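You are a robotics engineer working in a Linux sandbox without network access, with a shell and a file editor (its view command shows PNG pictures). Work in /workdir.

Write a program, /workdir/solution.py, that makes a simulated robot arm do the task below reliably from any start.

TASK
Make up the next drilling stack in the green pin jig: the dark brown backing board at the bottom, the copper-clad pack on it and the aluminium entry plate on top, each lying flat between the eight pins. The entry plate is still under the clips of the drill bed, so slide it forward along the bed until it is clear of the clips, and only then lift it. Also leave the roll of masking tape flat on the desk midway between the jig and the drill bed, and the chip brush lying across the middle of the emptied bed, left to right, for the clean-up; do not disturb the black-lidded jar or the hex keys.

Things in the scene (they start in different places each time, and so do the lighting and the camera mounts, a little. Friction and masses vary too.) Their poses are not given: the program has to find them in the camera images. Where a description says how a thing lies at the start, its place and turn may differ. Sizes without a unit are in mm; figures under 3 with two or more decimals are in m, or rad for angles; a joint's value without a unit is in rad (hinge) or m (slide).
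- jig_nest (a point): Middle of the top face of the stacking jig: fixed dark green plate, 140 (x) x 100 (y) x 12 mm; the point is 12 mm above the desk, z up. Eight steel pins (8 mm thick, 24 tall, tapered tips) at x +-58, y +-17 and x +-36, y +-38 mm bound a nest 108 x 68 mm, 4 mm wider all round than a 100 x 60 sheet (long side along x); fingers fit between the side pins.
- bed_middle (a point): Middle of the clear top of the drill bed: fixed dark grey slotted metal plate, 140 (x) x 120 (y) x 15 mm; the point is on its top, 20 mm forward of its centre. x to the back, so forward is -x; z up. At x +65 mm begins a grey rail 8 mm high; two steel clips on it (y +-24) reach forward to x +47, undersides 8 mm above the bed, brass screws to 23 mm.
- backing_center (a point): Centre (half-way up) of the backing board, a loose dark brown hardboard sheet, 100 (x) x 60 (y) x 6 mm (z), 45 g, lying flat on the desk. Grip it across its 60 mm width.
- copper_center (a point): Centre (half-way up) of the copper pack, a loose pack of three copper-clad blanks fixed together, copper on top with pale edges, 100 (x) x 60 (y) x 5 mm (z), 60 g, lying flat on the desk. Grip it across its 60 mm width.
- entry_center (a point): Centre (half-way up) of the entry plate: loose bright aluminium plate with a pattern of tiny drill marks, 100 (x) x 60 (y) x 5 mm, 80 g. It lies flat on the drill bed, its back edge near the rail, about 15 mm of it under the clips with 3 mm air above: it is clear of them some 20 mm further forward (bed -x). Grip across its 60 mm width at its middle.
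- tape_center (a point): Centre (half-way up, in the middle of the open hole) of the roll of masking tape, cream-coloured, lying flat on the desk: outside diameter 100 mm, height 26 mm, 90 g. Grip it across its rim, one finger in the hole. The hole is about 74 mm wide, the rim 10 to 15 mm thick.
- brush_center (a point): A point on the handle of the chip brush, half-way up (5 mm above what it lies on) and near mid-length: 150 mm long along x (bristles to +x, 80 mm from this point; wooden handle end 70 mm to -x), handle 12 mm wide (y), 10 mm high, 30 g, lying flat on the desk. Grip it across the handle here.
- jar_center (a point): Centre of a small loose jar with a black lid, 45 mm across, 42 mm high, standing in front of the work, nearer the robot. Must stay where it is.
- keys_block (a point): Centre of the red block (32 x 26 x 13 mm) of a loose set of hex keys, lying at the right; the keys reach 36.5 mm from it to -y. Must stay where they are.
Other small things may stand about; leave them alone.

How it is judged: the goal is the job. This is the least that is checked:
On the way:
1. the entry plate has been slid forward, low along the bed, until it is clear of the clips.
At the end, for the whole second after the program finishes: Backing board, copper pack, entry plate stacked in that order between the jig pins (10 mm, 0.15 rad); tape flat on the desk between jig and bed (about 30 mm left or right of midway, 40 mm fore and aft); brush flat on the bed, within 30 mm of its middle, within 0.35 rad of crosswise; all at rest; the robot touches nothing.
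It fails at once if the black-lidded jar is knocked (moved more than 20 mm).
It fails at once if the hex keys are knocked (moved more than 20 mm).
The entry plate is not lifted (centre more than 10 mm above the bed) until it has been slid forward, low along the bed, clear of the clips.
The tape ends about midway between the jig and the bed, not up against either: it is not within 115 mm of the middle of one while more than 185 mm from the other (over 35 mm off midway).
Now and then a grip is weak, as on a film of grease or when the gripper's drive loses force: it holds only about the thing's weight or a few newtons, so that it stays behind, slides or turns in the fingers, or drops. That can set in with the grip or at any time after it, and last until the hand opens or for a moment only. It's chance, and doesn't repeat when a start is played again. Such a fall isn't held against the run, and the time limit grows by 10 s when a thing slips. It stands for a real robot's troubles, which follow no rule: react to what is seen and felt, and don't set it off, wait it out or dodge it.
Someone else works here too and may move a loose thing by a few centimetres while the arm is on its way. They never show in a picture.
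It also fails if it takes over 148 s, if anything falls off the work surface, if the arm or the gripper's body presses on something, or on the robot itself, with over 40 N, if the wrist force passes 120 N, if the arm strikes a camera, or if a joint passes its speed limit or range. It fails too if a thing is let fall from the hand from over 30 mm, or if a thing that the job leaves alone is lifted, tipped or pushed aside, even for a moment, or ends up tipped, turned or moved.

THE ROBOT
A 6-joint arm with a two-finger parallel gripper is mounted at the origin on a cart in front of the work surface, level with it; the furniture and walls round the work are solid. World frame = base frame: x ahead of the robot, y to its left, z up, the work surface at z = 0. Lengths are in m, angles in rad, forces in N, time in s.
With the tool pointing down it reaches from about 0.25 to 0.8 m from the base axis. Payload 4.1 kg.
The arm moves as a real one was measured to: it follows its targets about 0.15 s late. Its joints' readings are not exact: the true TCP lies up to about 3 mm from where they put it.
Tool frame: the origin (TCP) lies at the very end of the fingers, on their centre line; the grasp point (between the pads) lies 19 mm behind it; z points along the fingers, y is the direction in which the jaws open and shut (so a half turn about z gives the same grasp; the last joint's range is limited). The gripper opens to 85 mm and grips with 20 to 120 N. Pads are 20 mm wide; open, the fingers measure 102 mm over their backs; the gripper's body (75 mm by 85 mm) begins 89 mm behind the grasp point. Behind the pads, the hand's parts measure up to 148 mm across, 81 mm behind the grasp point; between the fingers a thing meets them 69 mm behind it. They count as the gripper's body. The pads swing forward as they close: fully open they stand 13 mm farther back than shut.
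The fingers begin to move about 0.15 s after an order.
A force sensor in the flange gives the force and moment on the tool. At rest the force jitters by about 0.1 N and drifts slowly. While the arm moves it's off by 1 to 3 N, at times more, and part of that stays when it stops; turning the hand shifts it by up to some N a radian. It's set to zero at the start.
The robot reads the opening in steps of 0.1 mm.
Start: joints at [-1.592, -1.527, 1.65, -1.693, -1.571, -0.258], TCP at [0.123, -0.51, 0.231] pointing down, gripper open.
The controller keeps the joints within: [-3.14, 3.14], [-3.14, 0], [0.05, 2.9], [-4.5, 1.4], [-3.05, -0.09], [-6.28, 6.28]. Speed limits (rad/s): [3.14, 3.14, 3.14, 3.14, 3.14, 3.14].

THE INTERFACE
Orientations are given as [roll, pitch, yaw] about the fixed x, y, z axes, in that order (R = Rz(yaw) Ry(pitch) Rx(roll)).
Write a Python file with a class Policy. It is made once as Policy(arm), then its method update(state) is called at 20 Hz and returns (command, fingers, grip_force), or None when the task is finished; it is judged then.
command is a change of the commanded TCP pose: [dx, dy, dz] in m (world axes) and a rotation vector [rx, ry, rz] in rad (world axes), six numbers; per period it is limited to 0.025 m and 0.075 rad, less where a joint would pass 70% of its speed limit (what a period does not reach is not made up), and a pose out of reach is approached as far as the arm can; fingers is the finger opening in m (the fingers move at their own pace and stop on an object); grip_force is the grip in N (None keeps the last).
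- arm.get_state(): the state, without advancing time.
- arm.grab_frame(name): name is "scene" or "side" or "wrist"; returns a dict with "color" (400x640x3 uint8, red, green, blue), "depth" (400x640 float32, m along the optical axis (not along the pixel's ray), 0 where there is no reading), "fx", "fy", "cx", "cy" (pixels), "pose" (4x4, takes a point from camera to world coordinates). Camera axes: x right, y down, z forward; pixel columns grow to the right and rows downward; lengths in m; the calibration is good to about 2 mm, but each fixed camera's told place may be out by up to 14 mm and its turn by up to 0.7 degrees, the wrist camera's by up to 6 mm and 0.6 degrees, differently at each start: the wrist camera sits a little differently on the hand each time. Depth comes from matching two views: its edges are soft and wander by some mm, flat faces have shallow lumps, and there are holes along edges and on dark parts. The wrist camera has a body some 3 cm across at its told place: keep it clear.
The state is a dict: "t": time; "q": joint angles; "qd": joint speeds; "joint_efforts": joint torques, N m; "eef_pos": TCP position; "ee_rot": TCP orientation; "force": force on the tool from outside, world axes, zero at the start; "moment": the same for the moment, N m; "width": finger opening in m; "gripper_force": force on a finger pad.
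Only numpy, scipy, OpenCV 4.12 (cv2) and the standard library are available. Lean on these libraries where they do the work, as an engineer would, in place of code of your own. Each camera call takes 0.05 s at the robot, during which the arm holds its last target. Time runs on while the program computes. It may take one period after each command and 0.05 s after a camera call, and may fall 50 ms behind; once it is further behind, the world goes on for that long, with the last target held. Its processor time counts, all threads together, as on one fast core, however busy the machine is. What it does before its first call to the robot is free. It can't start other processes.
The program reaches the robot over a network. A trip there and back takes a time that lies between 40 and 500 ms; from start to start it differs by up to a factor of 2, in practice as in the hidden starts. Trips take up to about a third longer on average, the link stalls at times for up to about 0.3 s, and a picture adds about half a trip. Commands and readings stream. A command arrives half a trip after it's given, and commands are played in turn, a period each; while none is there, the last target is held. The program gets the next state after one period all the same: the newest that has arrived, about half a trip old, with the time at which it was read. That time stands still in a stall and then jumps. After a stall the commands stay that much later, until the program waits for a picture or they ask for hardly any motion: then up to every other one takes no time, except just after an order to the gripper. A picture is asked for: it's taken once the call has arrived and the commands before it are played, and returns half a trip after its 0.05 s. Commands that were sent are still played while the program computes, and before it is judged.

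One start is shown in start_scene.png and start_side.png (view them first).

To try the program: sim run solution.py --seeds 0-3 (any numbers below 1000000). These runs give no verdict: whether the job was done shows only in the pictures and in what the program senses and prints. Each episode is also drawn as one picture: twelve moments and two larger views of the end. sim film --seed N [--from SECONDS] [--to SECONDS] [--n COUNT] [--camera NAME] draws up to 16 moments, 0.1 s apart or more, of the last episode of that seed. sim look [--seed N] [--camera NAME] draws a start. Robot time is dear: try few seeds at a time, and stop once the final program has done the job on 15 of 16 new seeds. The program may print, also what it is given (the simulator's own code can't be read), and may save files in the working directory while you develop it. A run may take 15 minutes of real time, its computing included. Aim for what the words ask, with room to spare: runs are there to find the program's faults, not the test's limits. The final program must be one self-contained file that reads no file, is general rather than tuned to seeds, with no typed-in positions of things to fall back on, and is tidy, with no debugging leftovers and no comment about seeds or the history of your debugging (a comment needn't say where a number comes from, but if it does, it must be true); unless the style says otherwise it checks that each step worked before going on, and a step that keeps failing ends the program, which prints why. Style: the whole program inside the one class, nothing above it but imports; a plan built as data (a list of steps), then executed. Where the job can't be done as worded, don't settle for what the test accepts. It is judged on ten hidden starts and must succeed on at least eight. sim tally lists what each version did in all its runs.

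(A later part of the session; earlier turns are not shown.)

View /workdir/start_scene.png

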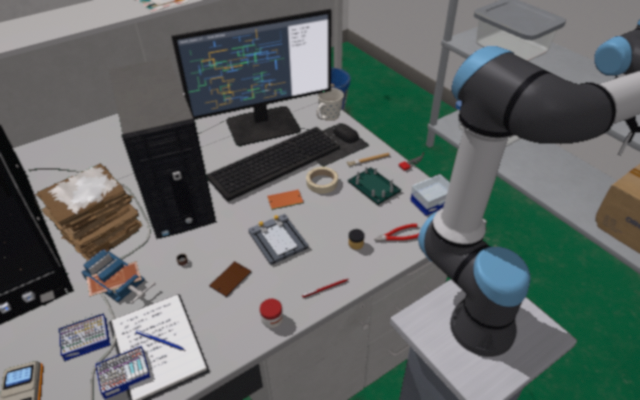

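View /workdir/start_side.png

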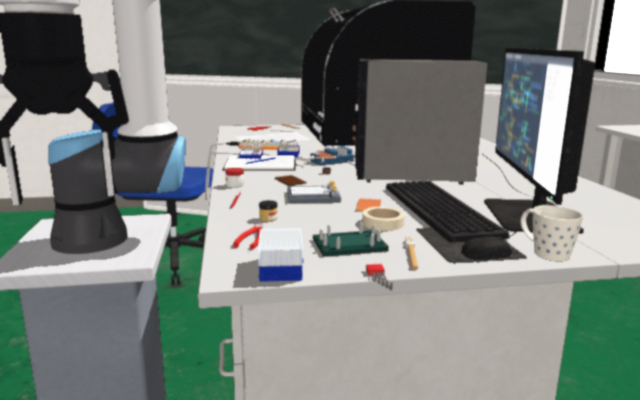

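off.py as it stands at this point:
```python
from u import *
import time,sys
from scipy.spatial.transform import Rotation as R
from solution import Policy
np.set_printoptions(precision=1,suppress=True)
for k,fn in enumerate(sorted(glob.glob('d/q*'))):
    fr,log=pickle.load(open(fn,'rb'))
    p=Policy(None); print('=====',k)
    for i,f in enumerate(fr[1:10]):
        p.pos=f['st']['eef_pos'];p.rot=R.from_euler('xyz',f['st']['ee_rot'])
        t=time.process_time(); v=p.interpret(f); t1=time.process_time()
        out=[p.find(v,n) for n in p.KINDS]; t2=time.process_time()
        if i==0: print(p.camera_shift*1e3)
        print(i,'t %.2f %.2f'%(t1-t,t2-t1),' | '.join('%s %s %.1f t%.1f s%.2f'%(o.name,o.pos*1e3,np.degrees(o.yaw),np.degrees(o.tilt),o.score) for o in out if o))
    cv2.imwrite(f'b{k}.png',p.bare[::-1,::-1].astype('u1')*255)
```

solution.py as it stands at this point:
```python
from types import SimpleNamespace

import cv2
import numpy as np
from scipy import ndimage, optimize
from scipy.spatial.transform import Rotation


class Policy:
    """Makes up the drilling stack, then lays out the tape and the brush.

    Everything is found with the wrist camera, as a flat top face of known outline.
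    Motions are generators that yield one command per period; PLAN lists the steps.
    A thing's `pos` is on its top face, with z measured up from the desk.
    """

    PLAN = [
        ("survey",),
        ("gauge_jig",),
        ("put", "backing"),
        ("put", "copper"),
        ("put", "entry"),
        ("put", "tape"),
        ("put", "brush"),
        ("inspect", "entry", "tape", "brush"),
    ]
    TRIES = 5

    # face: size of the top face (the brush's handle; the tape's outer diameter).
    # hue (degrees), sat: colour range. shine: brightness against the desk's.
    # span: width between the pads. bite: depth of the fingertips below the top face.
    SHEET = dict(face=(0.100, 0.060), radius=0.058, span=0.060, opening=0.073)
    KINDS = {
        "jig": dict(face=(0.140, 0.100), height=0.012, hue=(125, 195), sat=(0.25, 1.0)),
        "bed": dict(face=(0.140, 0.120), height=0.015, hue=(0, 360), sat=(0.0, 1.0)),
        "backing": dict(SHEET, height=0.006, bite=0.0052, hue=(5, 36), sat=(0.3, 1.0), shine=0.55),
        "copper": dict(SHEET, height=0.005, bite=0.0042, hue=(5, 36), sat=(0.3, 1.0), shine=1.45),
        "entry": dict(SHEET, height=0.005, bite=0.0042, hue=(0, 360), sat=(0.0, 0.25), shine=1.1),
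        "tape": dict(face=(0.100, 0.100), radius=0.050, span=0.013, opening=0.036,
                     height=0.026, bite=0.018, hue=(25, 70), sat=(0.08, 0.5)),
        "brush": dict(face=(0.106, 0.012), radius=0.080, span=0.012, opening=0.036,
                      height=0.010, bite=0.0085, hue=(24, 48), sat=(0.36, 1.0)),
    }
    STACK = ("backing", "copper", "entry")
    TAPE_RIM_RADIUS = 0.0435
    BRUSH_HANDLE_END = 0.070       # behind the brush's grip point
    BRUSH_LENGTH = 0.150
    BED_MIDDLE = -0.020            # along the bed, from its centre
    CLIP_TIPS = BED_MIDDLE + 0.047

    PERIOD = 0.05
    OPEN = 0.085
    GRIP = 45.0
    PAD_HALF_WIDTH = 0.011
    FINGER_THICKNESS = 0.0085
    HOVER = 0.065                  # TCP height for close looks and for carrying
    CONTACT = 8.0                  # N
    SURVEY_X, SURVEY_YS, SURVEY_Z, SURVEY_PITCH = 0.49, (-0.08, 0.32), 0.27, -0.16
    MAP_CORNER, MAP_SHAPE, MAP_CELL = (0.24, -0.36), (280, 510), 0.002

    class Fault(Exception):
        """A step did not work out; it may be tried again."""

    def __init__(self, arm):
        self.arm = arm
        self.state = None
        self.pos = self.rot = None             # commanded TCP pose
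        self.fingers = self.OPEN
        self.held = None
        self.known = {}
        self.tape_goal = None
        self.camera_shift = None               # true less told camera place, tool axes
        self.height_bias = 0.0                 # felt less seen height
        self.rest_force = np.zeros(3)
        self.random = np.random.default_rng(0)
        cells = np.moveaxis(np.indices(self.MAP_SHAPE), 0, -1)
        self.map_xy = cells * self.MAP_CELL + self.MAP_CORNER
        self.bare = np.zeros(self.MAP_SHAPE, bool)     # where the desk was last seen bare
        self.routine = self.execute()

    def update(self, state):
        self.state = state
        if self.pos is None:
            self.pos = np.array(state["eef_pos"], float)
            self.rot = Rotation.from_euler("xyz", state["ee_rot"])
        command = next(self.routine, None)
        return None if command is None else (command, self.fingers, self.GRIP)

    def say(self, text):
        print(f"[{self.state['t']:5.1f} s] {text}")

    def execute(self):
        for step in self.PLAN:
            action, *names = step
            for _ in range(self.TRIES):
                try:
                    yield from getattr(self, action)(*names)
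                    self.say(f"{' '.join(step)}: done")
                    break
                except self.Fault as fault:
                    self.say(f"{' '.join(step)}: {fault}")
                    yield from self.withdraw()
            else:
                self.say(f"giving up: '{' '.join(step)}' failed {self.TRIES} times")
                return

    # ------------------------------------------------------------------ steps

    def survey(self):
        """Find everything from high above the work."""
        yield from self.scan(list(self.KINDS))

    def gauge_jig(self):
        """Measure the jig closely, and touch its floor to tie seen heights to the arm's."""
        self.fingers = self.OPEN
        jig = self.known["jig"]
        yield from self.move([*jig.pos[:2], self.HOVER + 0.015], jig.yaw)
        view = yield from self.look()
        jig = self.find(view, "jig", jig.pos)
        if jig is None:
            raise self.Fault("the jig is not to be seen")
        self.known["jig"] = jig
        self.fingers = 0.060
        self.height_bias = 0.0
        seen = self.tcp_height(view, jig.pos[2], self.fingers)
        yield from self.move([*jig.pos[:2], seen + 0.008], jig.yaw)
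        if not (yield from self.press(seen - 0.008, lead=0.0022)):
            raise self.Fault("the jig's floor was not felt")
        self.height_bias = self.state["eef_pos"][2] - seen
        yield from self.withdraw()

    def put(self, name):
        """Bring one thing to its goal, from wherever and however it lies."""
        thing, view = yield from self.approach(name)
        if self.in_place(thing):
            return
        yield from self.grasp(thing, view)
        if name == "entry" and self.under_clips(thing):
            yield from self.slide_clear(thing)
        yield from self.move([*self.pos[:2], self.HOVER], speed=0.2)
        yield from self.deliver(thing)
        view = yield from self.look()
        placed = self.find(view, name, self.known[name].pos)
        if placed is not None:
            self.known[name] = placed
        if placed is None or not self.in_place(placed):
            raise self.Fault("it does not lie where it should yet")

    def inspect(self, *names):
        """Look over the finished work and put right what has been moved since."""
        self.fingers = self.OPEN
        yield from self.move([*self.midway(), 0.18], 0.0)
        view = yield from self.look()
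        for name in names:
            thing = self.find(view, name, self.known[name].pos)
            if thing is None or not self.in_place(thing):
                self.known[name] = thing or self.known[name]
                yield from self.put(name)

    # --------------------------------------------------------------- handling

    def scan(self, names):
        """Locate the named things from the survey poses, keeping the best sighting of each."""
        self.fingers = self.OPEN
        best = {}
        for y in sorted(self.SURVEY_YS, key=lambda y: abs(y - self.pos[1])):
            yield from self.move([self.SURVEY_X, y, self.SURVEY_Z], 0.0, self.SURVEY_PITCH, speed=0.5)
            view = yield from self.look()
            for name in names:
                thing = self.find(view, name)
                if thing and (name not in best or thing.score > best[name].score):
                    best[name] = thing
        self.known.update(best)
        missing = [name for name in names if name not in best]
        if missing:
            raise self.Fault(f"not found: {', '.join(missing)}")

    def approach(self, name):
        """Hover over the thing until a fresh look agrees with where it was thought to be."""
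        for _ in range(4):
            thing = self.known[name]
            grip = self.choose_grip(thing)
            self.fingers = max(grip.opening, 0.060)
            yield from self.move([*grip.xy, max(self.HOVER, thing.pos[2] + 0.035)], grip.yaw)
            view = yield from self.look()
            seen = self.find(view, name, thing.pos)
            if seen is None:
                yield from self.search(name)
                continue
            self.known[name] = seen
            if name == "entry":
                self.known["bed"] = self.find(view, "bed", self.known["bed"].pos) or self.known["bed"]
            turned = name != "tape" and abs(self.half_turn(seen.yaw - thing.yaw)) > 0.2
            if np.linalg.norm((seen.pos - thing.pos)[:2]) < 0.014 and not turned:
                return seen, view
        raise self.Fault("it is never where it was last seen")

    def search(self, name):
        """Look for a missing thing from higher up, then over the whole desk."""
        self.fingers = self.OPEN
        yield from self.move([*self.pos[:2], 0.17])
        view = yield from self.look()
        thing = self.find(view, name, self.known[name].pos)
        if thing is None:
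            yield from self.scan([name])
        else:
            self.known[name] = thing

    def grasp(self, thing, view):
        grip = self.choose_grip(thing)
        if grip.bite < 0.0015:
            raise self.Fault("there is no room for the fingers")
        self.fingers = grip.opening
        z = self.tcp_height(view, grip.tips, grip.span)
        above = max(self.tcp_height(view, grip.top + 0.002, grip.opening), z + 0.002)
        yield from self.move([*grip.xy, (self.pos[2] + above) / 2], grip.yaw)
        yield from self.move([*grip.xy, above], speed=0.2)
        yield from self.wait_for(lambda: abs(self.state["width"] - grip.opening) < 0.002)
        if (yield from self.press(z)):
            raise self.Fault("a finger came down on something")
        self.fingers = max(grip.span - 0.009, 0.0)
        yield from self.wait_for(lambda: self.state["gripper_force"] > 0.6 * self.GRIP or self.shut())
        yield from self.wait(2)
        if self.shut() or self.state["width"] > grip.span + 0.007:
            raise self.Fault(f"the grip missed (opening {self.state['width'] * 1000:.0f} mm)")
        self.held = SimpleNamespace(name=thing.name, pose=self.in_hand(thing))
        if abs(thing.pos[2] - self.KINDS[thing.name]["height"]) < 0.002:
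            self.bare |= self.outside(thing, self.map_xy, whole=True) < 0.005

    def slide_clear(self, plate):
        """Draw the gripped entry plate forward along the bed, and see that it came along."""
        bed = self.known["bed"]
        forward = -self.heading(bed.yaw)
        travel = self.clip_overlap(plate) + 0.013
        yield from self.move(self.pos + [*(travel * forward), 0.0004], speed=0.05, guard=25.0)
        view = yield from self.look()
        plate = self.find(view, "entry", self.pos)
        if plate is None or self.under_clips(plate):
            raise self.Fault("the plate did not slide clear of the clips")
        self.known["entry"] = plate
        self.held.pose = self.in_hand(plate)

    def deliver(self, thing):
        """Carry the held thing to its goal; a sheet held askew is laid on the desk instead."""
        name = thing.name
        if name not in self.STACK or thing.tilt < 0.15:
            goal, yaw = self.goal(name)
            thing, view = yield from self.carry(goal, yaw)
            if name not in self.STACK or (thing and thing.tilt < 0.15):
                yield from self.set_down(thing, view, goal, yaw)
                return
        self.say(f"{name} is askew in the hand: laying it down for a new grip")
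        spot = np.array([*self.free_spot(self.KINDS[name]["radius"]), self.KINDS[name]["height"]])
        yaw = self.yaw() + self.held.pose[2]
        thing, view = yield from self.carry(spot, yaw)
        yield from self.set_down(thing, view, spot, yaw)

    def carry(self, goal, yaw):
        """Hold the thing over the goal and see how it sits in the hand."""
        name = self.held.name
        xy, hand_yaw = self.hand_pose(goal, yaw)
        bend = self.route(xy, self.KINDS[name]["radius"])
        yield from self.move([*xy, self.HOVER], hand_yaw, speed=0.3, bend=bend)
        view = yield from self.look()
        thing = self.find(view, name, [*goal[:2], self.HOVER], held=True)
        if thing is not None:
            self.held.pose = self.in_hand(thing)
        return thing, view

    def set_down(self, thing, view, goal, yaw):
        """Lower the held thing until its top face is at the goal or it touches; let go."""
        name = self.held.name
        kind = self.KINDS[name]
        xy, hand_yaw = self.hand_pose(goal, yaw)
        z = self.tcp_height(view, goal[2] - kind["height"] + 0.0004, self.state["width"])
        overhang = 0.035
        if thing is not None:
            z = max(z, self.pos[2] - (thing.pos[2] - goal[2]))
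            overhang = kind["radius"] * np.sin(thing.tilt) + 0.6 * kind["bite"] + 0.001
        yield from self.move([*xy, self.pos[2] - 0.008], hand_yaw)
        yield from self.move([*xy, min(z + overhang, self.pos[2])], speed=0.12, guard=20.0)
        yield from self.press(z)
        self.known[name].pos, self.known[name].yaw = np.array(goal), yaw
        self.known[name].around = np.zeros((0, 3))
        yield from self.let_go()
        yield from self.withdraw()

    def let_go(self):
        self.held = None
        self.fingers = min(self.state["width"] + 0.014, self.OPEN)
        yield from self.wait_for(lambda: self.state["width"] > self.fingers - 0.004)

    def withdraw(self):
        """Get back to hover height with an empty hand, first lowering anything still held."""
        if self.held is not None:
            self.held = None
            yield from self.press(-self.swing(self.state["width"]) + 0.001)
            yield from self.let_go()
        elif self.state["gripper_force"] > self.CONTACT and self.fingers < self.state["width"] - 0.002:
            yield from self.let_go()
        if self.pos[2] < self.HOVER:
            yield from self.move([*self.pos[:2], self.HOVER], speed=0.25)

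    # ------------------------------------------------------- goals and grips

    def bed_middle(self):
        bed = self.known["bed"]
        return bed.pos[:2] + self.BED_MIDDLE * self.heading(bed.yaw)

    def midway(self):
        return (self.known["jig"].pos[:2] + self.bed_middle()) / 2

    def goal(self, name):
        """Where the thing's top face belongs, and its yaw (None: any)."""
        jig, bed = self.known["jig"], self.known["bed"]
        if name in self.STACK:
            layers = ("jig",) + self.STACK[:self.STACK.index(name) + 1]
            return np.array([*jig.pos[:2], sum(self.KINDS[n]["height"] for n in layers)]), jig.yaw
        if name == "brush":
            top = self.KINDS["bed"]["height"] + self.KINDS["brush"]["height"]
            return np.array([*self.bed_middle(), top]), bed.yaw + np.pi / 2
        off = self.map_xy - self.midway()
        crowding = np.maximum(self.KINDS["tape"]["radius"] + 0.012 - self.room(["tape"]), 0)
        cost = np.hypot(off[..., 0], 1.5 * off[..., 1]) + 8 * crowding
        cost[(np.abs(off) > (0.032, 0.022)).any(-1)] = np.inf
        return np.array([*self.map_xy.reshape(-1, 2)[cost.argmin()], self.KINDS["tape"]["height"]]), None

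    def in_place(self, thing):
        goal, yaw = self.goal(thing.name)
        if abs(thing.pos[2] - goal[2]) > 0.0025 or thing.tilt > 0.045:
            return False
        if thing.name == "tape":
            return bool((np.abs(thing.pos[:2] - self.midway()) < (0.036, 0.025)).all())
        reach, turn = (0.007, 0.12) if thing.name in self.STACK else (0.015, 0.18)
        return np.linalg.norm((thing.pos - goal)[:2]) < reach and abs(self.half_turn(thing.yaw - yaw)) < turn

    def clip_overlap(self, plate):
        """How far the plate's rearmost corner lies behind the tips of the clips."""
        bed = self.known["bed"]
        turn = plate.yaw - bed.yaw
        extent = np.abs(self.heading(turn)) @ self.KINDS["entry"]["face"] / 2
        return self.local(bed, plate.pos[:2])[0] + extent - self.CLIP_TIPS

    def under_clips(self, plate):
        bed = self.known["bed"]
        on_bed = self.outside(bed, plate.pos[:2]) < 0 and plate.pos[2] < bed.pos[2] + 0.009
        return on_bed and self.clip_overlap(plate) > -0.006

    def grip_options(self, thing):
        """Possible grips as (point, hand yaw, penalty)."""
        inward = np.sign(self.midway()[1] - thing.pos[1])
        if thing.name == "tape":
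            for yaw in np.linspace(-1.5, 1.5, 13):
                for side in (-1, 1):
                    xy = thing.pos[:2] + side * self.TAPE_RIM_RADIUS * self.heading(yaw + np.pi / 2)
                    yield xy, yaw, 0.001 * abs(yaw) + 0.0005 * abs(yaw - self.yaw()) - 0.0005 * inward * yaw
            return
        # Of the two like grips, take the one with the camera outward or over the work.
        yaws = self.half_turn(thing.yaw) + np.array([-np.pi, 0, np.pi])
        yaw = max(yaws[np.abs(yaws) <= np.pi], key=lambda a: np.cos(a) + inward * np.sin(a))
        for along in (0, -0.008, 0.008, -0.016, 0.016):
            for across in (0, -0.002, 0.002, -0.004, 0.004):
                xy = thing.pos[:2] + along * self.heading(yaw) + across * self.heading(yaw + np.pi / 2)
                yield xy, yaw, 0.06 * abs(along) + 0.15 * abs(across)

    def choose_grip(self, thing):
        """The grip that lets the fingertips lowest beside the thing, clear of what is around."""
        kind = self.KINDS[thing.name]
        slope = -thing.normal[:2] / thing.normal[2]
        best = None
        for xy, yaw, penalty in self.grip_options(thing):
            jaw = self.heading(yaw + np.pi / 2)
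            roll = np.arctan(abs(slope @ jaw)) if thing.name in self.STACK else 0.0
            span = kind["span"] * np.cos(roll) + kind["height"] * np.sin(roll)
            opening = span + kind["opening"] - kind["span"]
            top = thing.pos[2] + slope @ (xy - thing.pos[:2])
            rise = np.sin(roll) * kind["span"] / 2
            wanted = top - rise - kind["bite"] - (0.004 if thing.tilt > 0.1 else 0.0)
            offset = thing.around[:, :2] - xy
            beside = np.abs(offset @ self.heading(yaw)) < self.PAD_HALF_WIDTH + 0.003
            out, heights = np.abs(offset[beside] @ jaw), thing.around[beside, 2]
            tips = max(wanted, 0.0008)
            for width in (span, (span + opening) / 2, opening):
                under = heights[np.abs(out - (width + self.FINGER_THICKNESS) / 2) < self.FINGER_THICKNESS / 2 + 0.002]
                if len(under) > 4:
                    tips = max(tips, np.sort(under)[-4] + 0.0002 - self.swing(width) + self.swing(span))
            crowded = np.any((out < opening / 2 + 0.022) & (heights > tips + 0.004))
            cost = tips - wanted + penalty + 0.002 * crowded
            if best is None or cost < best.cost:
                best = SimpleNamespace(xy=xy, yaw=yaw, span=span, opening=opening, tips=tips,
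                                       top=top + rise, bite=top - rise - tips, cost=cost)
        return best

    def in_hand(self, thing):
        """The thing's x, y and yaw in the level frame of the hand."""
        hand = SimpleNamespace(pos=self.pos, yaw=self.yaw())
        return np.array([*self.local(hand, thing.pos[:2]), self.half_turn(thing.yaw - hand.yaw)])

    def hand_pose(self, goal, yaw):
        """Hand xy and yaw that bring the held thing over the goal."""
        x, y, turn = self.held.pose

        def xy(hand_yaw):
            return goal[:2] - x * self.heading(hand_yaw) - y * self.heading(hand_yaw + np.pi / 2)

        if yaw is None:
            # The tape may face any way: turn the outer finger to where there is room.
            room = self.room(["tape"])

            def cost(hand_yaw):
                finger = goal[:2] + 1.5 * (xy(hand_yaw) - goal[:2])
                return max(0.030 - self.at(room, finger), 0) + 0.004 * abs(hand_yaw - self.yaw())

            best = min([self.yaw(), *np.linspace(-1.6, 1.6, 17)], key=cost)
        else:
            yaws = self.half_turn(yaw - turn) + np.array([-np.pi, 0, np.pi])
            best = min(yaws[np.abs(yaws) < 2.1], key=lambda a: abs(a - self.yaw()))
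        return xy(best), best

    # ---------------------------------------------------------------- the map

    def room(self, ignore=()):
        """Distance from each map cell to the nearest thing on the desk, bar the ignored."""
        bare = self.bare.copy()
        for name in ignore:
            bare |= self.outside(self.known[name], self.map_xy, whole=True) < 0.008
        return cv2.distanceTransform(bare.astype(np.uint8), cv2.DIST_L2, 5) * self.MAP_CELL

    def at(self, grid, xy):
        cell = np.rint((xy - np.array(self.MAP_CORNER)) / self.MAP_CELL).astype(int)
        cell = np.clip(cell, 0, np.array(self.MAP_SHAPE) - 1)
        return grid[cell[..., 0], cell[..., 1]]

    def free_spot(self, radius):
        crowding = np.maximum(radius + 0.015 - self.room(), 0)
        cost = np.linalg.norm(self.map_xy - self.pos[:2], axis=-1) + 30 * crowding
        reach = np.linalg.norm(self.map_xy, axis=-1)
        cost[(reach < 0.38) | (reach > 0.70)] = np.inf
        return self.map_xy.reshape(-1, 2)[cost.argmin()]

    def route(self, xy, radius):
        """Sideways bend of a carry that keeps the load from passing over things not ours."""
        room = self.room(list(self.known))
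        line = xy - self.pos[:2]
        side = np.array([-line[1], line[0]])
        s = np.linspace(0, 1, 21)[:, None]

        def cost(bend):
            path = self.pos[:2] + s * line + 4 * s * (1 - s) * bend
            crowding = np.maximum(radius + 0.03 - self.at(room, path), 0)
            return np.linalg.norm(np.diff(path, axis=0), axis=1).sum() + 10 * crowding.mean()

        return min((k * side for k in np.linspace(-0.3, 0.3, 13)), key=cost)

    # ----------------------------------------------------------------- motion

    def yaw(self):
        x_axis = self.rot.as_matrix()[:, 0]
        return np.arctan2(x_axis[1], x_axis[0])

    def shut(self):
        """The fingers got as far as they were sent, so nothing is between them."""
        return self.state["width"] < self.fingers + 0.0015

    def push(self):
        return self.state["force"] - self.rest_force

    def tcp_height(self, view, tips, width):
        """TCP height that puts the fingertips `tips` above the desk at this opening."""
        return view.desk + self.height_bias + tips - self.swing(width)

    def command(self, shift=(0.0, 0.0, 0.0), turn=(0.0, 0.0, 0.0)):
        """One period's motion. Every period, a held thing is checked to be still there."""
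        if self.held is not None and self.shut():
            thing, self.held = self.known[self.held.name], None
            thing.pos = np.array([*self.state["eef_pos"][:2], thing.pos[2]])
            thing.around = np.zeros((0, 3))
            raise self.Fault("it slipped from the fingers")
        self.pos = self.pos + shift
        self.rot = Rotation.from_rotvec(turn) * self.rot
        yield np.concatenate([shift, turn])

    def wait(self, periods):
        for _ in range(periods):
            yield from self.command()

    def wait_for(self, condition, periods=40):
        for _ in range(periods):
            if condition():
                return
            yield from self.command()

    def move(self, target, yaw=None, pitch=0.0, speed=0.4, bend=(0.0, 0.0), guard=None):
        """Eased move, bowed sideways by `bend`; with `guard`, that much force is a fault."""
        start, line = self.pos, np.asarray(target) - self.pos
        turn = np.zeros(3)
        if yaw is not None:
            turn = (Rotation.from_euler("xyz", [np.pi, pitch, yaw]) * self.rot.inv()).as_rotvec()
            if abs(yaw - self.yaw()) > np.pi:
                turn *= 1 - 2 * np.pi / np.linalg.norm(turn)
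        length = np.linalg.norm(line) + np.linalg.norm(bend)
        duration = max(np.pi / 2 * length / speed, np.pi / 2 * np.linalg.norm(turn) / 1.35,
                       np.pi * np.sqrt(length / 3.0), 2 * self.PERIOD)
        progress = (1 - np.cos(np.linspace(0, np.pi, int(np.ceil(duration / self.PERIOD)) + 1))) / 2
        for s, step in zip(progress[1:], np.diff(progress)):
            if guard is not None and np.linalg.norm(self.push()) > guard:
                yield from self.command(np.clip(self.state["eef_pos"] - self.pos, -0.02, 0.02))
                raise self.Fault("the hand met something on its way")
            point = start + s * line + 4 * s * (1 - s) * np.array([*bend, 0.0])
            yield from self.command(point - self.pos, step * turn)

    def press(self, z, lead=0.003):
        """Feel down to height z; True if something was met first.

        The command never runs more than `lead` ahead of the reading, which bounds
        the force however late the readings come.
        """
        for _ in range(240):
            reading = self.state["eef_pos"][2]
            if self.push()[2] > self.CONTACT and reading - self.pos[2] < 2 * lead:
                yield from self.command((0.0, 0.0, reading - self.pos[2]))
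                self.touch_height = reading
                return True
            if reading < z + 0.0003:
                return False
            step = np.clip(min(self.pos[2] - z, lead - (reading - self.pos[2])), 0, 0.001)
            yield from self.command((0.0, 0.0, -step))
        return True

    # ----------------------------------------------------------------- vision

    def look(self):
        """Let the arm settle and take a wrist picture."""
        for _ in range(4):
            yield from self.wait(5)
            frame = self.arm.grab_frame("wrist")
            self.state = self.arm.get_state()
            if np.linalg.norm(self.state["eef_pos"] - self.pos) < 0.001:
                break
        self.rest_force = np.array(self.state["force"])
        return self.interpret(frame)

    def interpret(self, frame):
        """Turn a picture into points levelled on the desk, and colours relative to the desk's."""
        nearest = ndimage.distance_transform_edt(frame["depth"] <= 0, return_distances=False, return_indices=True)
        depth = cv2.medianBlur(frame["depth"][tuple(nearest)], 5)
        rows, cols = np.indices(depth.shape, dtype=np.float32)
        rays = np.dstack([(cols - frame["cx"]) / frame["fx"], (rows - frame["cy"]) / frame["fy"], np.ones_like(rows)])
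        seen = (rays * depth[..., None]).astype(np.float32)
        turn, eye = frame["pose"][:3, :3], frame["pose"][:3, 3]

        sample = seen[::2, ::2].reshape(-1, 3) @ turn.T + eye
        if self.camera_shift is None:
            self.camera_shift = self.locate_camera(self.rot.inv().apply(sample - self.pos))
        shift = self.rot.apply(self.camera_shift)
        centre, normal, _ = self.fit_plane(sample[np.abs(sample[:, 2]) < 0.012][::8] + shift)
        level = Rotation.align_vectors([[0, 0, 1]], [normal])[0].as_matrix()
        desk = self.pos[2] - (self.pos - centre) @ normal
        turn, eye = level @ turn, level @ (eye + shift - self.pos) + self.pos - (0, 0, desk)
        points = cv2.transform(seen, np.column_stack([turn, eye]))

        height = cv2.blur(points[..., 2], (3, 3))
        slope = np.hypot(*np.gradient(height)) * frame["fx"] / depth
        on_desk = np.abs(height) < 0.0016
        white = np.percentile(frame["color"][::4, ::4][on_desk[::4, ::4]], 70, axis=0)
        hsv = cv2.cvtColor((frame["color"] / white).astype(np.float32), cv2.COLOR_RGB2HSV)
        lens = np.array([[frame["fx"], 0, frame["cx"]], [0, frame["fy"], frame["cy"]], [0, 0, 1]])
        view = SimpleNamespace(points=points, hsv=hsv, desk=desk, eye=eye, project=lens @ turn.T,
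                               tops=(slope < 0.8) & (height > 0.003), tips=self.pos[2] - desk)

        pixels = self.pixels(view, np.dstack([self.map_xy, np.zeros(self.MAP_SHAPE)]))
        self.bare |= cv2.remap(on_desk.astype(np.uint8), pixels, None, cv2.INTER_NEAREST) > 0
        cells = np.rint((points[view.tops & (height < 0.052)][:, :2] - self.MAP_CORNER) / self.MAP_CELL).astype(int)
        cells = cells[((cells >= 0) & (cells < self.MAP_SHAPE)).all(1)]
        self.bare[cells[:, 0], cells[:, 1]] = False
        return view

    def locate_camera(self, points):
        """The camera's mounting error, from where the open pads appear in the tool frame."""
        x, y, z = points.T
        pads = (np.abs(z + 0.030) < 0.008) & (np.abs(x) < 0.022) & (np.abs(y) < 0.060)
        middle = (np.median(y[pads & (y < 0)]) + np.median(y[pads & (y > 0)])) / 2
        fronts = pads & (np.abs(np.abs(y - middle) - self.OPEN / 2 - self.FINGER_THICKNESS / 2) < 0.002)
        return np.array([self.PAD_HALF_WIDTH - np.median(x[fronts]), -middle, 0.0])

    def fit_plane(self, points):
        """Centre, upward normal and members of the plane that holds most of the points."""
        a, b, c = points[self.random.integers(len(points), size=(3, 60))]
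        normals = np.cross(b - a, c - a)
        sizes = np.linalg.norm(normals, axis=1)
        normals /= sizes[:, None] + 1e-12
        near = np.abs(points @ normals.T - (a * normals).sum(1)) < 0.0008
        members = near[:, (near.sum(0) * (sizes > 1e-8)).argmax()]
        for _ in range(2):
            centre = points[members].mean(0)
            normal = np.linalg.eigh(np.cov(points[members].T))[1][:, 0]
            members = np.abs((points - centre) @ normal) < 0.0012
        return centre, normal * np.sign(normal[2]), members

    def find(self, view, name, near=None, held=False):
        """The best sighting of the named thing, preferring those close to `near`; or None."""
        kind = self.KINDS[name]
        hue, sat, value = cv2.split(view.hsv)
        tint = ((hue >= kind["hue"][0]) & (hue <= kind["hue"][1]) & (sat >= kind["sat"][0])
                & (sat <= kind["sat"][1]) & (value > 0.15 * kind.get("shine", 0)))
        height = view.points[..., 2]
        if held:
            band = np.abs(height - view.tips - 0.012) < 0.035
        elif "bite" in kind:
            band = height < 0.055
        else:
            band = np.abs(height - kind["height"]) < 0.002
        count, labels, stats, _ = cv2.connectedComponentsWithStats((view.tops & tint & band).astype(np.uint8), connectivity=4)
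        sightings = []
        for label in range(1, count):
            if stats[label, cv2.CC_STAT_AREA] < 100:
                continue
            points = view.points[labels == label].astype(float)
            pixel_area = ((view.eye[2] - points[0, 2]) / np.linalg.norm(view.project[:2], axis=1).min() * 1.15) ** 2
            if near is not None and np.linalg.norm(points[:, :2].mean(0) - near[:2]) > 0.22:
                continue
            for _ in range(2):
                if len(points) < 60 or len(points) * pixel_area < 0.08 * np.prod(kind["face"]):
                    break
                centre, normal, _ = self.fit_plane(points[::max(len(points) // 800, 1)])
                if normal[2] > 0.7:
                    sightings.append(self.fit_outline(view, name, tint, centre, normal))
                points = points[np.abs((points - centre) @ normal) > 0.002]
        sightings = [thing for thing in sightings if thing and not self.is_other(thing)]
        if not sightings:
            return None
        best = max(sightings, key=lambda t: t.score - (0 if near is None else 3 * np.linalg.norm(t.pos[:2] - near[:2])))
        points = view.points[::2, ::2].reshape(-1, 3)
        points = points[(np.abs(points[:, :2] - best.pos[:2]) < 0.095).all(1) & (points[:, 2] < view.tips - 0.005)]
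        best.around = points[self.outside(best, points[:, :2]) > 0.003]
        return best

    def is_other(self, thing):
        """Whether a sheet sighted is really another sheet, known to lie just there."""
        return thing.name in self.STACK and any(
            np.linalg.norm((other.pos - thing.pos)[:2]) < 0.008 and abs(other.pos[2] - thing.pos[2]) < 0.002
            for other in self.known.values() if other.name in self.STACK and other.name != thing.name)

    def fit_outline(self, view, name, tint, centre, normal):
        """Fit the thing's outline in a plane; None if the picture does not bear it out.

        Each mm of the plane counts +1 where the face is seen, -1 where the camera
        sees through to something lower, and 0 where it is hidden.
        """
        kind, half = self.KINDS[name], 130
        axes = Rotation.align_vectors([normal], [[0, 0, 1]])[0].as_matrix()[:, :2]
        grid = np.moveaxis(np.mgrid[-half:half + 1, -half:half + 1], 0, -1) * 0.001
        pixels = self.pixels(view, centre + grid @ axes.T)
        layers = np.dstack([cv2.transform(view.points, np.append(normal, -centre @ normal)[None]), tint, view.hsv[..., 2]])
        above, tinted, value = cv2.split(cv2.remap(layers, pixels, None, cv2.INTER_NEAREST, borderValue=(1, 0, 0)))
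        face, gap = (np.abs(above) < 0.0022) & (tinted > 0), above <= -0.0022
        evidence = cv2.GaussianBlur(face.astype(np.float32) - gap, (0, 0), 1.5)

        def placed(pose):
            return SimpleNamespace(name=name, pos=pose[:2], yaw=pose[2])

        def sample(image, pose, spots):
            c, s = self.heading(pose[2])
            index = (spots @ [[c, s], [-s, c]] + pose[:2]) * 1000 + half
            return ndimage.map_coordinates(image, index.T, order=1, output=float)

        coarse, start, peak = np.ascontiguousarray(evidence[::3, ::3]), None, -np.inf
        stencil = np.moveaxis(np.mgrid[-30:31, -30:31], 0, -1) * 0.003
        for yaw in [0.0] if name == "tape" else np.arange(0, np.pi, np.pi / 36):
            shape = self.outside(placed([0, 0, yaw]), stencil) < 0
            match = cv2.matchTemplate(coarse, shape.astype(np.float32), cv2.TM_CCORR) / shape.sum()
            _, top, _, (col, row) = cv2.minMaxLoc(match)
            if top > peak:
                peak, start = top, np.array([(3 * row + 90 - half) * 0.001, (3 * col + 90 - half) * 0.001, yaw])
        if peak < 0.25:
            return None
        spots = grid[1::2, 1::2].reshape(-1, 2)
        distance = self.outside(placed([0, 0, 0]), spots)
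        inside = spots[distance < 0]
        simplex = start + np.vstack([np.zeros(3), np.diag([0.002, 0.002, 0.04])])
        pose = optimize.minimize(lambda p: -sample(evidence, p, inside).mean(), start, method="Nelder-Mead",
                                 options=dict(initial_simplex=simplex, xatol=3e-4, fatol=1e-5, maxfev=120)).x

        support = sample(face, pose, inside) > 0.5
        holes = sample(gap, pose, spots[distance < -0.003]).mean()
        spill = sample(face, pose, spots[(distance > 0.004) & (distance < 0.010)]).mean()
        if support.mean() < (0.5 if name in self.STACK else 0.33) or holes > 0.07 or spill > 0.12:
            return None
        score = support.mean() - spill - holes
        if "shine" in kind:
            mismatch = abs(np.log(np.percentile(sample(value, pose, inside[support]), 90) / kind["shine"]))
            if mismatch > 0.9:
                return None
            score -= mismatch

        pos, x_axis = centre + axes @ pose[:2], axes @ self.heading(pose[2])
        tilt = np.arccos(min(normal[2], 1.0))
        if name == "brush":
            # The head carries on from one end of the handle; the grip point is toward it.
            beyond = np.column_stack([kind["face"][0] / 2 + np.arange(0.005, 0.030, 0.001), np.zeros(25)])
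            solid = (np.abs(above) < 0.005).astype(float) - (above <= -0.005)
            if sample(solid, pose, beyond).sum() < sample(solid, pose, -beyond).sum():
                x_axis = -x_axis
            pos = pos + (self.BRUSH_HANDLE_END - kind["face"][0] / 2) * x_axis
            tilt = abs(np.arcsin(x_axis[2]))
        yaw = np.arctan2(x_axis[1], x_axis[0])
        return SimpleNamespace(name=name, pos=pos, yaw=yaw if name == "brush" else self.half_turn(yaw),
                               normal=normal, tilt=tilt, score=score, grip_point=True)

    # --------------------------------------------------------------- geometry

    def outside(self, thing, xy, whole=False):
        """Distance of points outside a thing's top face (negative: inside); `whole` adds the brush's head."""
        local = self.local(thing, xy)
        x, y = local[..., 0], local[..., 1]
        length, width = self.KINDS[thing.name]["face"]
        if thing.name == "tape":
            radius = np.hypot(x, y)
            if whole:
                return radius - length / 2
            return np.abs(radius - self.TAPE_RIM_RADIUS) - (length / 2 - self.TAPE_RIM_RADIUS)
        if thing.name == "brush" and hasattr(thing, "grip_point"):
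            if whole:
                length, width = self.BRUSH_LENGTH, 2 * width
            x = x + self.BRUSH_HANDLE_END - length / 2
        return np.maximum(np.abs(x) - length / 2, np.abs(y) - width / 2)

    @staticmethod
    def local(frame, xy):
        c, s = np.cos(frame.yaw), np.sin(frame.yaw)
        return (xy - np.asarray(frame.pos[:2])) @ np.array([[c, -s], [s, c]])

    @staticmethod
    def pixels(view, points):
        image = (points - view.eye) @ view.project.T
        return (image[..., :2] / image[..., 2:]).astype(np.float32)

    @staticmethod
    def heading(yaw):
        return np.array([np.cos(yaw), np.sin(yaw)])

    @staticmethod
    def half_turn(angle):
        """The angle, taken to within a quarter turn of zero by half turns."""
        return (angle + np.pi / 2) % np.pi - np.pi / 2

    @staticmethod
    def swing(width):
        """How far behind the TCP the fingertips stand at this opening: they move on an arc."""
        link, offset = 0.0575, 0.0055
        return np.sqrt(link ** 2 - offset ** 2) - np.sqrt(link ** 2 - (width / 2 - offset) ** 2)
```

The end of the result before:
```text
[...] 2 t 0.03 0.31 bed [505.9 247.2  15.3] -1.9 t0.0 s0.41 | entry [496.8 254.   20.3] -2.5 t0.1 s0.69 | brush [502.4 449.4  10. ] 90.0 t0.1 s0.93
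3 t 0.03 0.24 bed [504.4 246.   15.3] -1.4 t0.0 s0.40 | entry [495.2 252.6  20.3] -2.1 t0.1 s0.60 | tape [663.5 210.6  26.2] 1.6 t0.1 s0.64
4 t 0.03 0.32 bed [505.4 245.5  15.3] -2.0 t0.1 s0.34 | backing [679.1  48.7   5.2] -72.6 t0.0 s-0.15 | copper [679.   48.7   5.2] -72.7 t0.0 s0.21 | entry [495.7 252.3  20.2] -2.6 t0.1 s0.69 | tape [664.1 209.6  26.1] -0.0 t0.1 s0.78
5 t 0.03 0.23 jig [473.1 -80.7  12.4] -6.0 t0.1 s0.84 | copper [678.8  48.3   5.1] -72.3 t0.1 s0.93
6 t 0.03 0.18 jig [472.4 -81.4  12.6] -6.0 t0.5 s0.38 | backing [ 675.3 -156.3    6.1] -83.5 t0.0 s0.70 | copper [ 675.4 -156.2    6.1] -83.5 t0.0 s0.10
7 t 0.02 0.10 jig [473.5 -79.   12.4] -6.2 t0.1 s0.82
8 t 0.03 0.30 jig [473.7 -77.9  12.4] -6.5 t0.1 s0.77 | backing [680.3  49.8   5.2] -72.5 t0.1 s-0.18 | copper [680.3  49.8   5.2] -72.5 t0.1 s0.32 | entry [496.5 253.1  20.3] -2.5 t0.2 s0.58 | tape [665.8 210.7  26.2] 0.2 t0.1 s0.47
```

```bash
cd /workdir; cat > ed.py <<'E'
s=open('solution.py').read()
def rep(a,b):
    global s
    assert s.count(a)==1,(s.count(a),a)
    s=s.replace(a,b)
rep("PAD_HALF_WIDTH = 0.011","PAD_HALF_WIDTH = 0.010")
rep("self.PAD_HALF_WIDTH + 0.003","self.PAD_HALF_WIDTH + 0.004")
rep("                self.touch_height = reading\n","")
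rep(", score=score, grip_point=True)",", score=score)")
rep('''thing.name == "brush" and hasattr(thing, "grip_point"):''','''thing.name == "brush":''')
rep('''            beyond = np.column_stack([kind["face"][0] / 2 + np.arange(0.005, 0.030, 0.001), np.zeros(25)])
            solid = (np.abs(above) < 0.005).astype(float) - (above <= -0.005)
            if sample(solid, pose, beyond).sum() < sample(solid, pose, -beyond).sum():
                x_axis = -x_axis
            pos = pos + (self.BRUSH_HANDLE_END - kind["face"][0] / 2) * x_axis
''','''            middle = np.array([kind["face"][0] / 2 - self.BRUSH_HANDLE_END, 0])
            beyond = np.outer(kind["face"][0] / 2 + np.arange(0.005, 0.030, 0.001), [1, 0])
            solid = (np.abs(above) < 0.005).astype(float) - (above <= -0.005)
            if sample(solid, pose, middle + beyond).sum() < sample(solid, pose, middle - beyond).sum():
                pos, x_axis = pos + 2 * middle[0] * x_axis, -x_axis
''')
rep("""            pixel_area = ((view.eye[2] - points[0, 2]) / np.linalg.norm(view.project[:2], axis=1).min() * 1.15) ** 2
""","""            pixel_area = ((view.eye[2] - points[0, 2]) / view.focal) ** 2
""")
rep("project=lens @ turn.T,\n","project=lens @ turn.T,\n                               focal=frame[\"fx\"],")
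rep("""focal=frame["fx"],                               tops""","""focal=frame["fx"], tops""")
rep('''(0.5 if name in self.STACK else 0.33)''','''(0.5 if name in self.STACK else 0.27)''')
rep("if peak < 0.25:","if peak < 0.2:")
rep('''        score = support.mean() - spill - holes
        if "shine" in kind:
            mismatch = abs(np.log(np.percentile(sample(value, pose, inside[support]), 90) / kind["shine"]))
            if mismatch > 0.9:
                return None
            score -= mismatch

        pos, x_axis = centre + axes @ pose[:2], axes @ self.heading(pose[2])
        tilt = np.arccos(min(normal[2], 1.0))
''','''        score = support.mean() - spill - holes
        pos, x_axis = centre + axes @ pose[:2], axes @ self.heading(pose[2])
        tilt = np.arccos(min(normal[2], 1.0))
        if name in self.STACK:
            # The sheets share an outline: tell them by brightness and, on the desk, by thickness.
            mismatch = abs(np.log(np.percentile(sample(value, pose, inside[support]), 90) / kind["shine"]))
            if pos[2] < 0.007 and tilt < 0.015:
                mismatch = mismatch / 2 + abs(pos[2] - 0.0002 - kind["height"]) / 0.001
            if mismatch > 0.9:
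                return None
            score -= mismatch / 2
''')
rep("shine=1.45","shine=1.3")
open('solution.py','w').write(s)
E
python3 ed.py; OMP_NUM_THREADS=1 OPENBLAS_NUM_THREADS=1 python3 off.py | sed 's/\[[^]]*\]//g'
cat > devtail.py <<'E'


import pickle, os, time
Base = Policy
class Policy(Base):
    DROPS = []
    def __init__(s, arm):
        super().__init__(arm); s.fr=[]; s.log=[]; s.msgs=[]; s.nf=0
    def interpret(s, frame):
        s.fr.append(dict(frame, depth=frame['depth'].copy(), pos=s.pos.copy(), rot=s.rot.as_quat(), t=s.state['t']))
        return super().interpret(frame)
    def find(s, view, name, near=None, held=False):
        o=super().find(view,name,near,held)
        s.msgs.append('%5.1f #%d %s %s'%(s.state['t'],len(s.fr)-1,name+'*'*held,'NONE' if o is None else '%s %.1f t%.1f s%.2f'%(np.round(o.pos*1e3,1),np.degrees(o.yaw),np.degrees(o.tilt),o.score)))
        return o
    def say(s,t):
        super().say(t); s.msgs.append('%5.1f >> %s'%(s.state['t'],t))
    def grasp(s,thing,view):
        g=s.choose_grip(thing); s.msgs.append('      grip off %s yaw %.2f tips %.1f bite %.1f'%(np.round((g.xy-thing.pos[:2])*1e3,1),g.yaw,g.tips*1e3,g.bite*1e3))
        yield from super().grasp(thing,view)
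        s.msgs.append('      gripped w %.1f f %.1f push %s'%(s.state['width']*1e3,s.state['gripper_force'],np.round(s.push(),1)))
    def update(s, st):
        r=super().update(st)
        s.log.append((st,s.pos.copy(),s.fingers))
        if r is None:
            k=s.known; tag=int(k['jig'].pos[0]*1e6)%100000 if 'jig' in k else 0
            try:
                print('tag',tag,'cam',np.round(s.camera_shift*1e3,1),'bias %.1f'%(s.height_bias*1e3))
                print('final:',' | '.join('%s %s %.1f'%(n,np.round((k[n].pos-s.goal(n)[0])*1e3,1),0 if n=='tape' else np.degrees(s.half_turn(k[n].yaw-s.goal(n)[1]))) for n in ('backing','copper','entry','tape','brush')), 'tape-mid',np.round((k['tape'].pos[:2]-s.midway())*1e3,1),'room %.0f'%(1e3*s.at(s.room(['tape']),k['tape'].pos[:2])-50))
            except Exception as e: print(e)
            open('d/r%d.txt'%tag,'w').write('\n'.join(s.msgs)+'\n')
            pickle.dump((s.fr,s.log,s.bare),open('d/r%d.pkl'%tag,'wb'))
        return r
E
cat solution.py devtail.py > dev.py; sim run dev.py --seeds 0-1
```

```text
===== 0

0 t 0.04 0.41 jig  3.8 t0.0 s0.88 | bed  -5.7 t0.4 s0.28 | backing  -70.0 t0.2 s0.84 | entry  -5.3 t0.2 s0.57 | tape  0.0 t0.1 s0.78 | brush  103.6 t0.1 s0.86
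1 t 0.03 0.52 jig  3.9 t0.1 s0.82 | bed  -5.9 t0.1 s0.41 | backing  -70.2 t0.1 s0.87 | copper  76.2 t0.1 s0.93 | entry  -5.0 t0.0 s0.79 | tape  1.1 t0.0 s0.83
2 t 0.03 0.27 bed  -6.4 t0.0 s0.42 | copper  76.0 t0.1 s0.73 | entry  -5.1 t0.0 s0.80
3 t 0.03 0.27 bed  -6.0 t0.0 s0.42 | backing  -70.2 t0.0 s0.88 | entry  -4.9 t0.0 s0.81
4 t 0.03 0.32 bed  -6.1 t0.1 s0.29 | backing  -70.1 t0.0 s0.96 | entry  -5.5 t0.1 s0.78
5 t 0.03 0.18 jig  3.8 t0.1 s0.88 | tape  -0.0 t0.1 s0.81
6 t 0.02 0.17 brush  103.6 t0.0 s0.90
7 t 0.03 0.12 jig  3.9 t0.0 s0.89
8 t 0.03 0.30 jig  3.9 t0.1 s0.65 | backing  -70.5 t0.0 s0.76 | entry  -4.3 t0.1 s0.73 | tape  -1.1 t0.1 s0.68
===== 1

0 t 0.04 0.41 jig  -3.9 t0.2 s0.63 | bed  -3.8 t0.0 s0.41 | backing  -85.9 t0.1 s0.78 | copper  -75.2 t0.1 s0.93 | entry  -4.8 t0.0 s0.80 | brush  81.5 t0.1 s0.84
1 t 0.03 0.51 jig  -4.2 t0.1 s0.87 | bed  -3.7 t0.4 s0.28 | backing  -85.5 t0.0 s0.71 | tape  0.0 t0.1 s0.64 | brush  81.6 t0.1 s0.78
2 t 0.03 0.11 jig  -3.6 t0.0 s0.88 | tape  0.0 t0.1 s0.85
3 t 0.03 0.13 jig  -3.5 t0.0 s0.86 | brush  81.8 t0.1 s0.96
4 t 0.03 0.29 jig  -4.0 t0.1 s0.60 | brush  81.7 t0.0 s0.92
5 t 0.03 0.31 bed  -3.8 t0.0 s0.41 | backing  -85.4 t0.0 s0.92 | entry  -5.2 t0.0 s0.86
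6 t 0.03 0.16 copper  -75.4 t0.1 s0.95
7 t 0.03 0.18 bed  -4.2 t0.0 s0.42 | entry  -5.2 t0.0 s0.82
8 t 0.03 0.32 jig  -3.6 t0.1 s0.74 | bed  -4.1 t0.1 s0.42 | backing  -85.6 t0.0 s0.52 | entry  -5.2 t0.1 s0.86 | brush  81.4 t0.1 s0.94
===== 2

0 t 0.04 0.40 jig  -6.4 t0.0 s0.89 | bed  -1.8 t0.3 s0.31 | backing  -82.6 t0.1 s0.91 | copper  -72.6 t0.1 s0.80 | entry  -2.4 t0.1 s0.76 | tape  -12.9 t0.1 s0.60
1 t 0.03 0.55 jig  -6.3 t1.0 s0.30 | bed  -2.2 t0.1 s0.42 | copper  -72.3 t0.3 s0.70 | entry  -2.6 t0.1 s0.78 | tape  0.0 t0.1 s0.52 | brush  88.7 t0.1 s0.81
2 t 0.02 0.32 bed  -1.9 t0.0 s0.41 | entry  -2.5 t0.1 s0.80 | brush  90.0 t0.1 s0.93
3 t 0.03 0.23 bed  -1.4 t0.0 s0.40 | entry  -2.1 t0.1 s0.75 | tape  1.3 t0.1 s0.64
4 t 0.03 0.34 bed  -2.0 t0.1 s0.34 | copper  -72.7 t0.0 s0.45 | entry  -2.6 t0.1 s0.77 | tape  -0.0 t0.1 s0.78
5 t 0.03 0.24 jig  -6.0 t0.1 s0.84 | copper  -72.3 t0.1 s0.93
6 t 0.02 0.19 jig  -6.0 t0.5 s0.38 | backing  -83.5 t0.0 s0.80
7 t 0.03 0.10 jig  -6.2 t0.1 s0.82
8 t 0.03 0.30 jig  -6.4 t0.1 s0.77 | bed  -1.8 t0.3 s0.30 | copper  -72.5 t0.1 s0.51 | entry  -2.5 t0.2 s0.71 | tape  0.2 t0.1 s0.47
seed 0: ran (80.33 s, 2.85 s of it while the program computed)
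  peaks (forces smoothed over 0.04 s; joint_speed as a share of its limit): {'wrist_N': 41.03, 'joint_speed': 0.63}
  printed:
    [  4.5 s] survey: done
    [  9.7 s] gauge_jig: done
    [ 19.4 s] put backing: done
    [ 42.1 s] put copper: done
    [ 43.8 s] put entry: there is no room for the fingers
    [ 53.9 s] put entry: done
    [ 64.8 s] put tape: done
    [ 76.6 s] put brush: done
    [ 78.8 s] inspect entry tape brush: done
    tag 75707 cam [ 3.2 -1.5  0. ] bias -1.8
    final: backing [-0.8 -0.3  0.3] 0.0 | copper [-0.8 -0.5  0.3] -0.0 | entry [-0.4 -0.4  0.3] -0.1 | tape [-3.3  0.5  0.3] 0.0 | brush [-0.1  0.8  0.2] 0.1 tape-mid [16.2  7.8] room 9
seed 1: ran (80.93 s, 2.35 s of it while the program computed)
  peaks (forces smoothed over 0.04 s; joint_speed as a share of its limit): {'wrist_N': 32.56, 'joint_speed': 0.58}
  printed:
    [  4.5 s] survey: done
    [  9.4 s] gauge_jig: done
    [ 20.4 s] put backing: done
    [ 42.9 s] put copper: done
    [ 54.2 s] put entry: done
    [ 66.5 s] put tape: done
    [ 76.9 s] put brush: done
    [ 79.4 s] inspect entry tape brush: done
    tag 95618 cam [2.6 4.3 0. ] bias -1.3
    final: backing [-0.   0.3  0.2] -0.1 | copper [0.2 0.9 0.3] -0.1 | entry [-0.7  0.3  0.2] 0.2 | tape [ 0.2 -1.6  0.3] 0.0 | brush [-1.  -0.1  0.1] 0.7 tape-mid [-0.3 -1.4] room 18
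seed 0 drawn, picture: /workdir/pics/film_7_0.png
seed 1 drawn, picture: /workdir/pics/film_7_1.png
2 run
```

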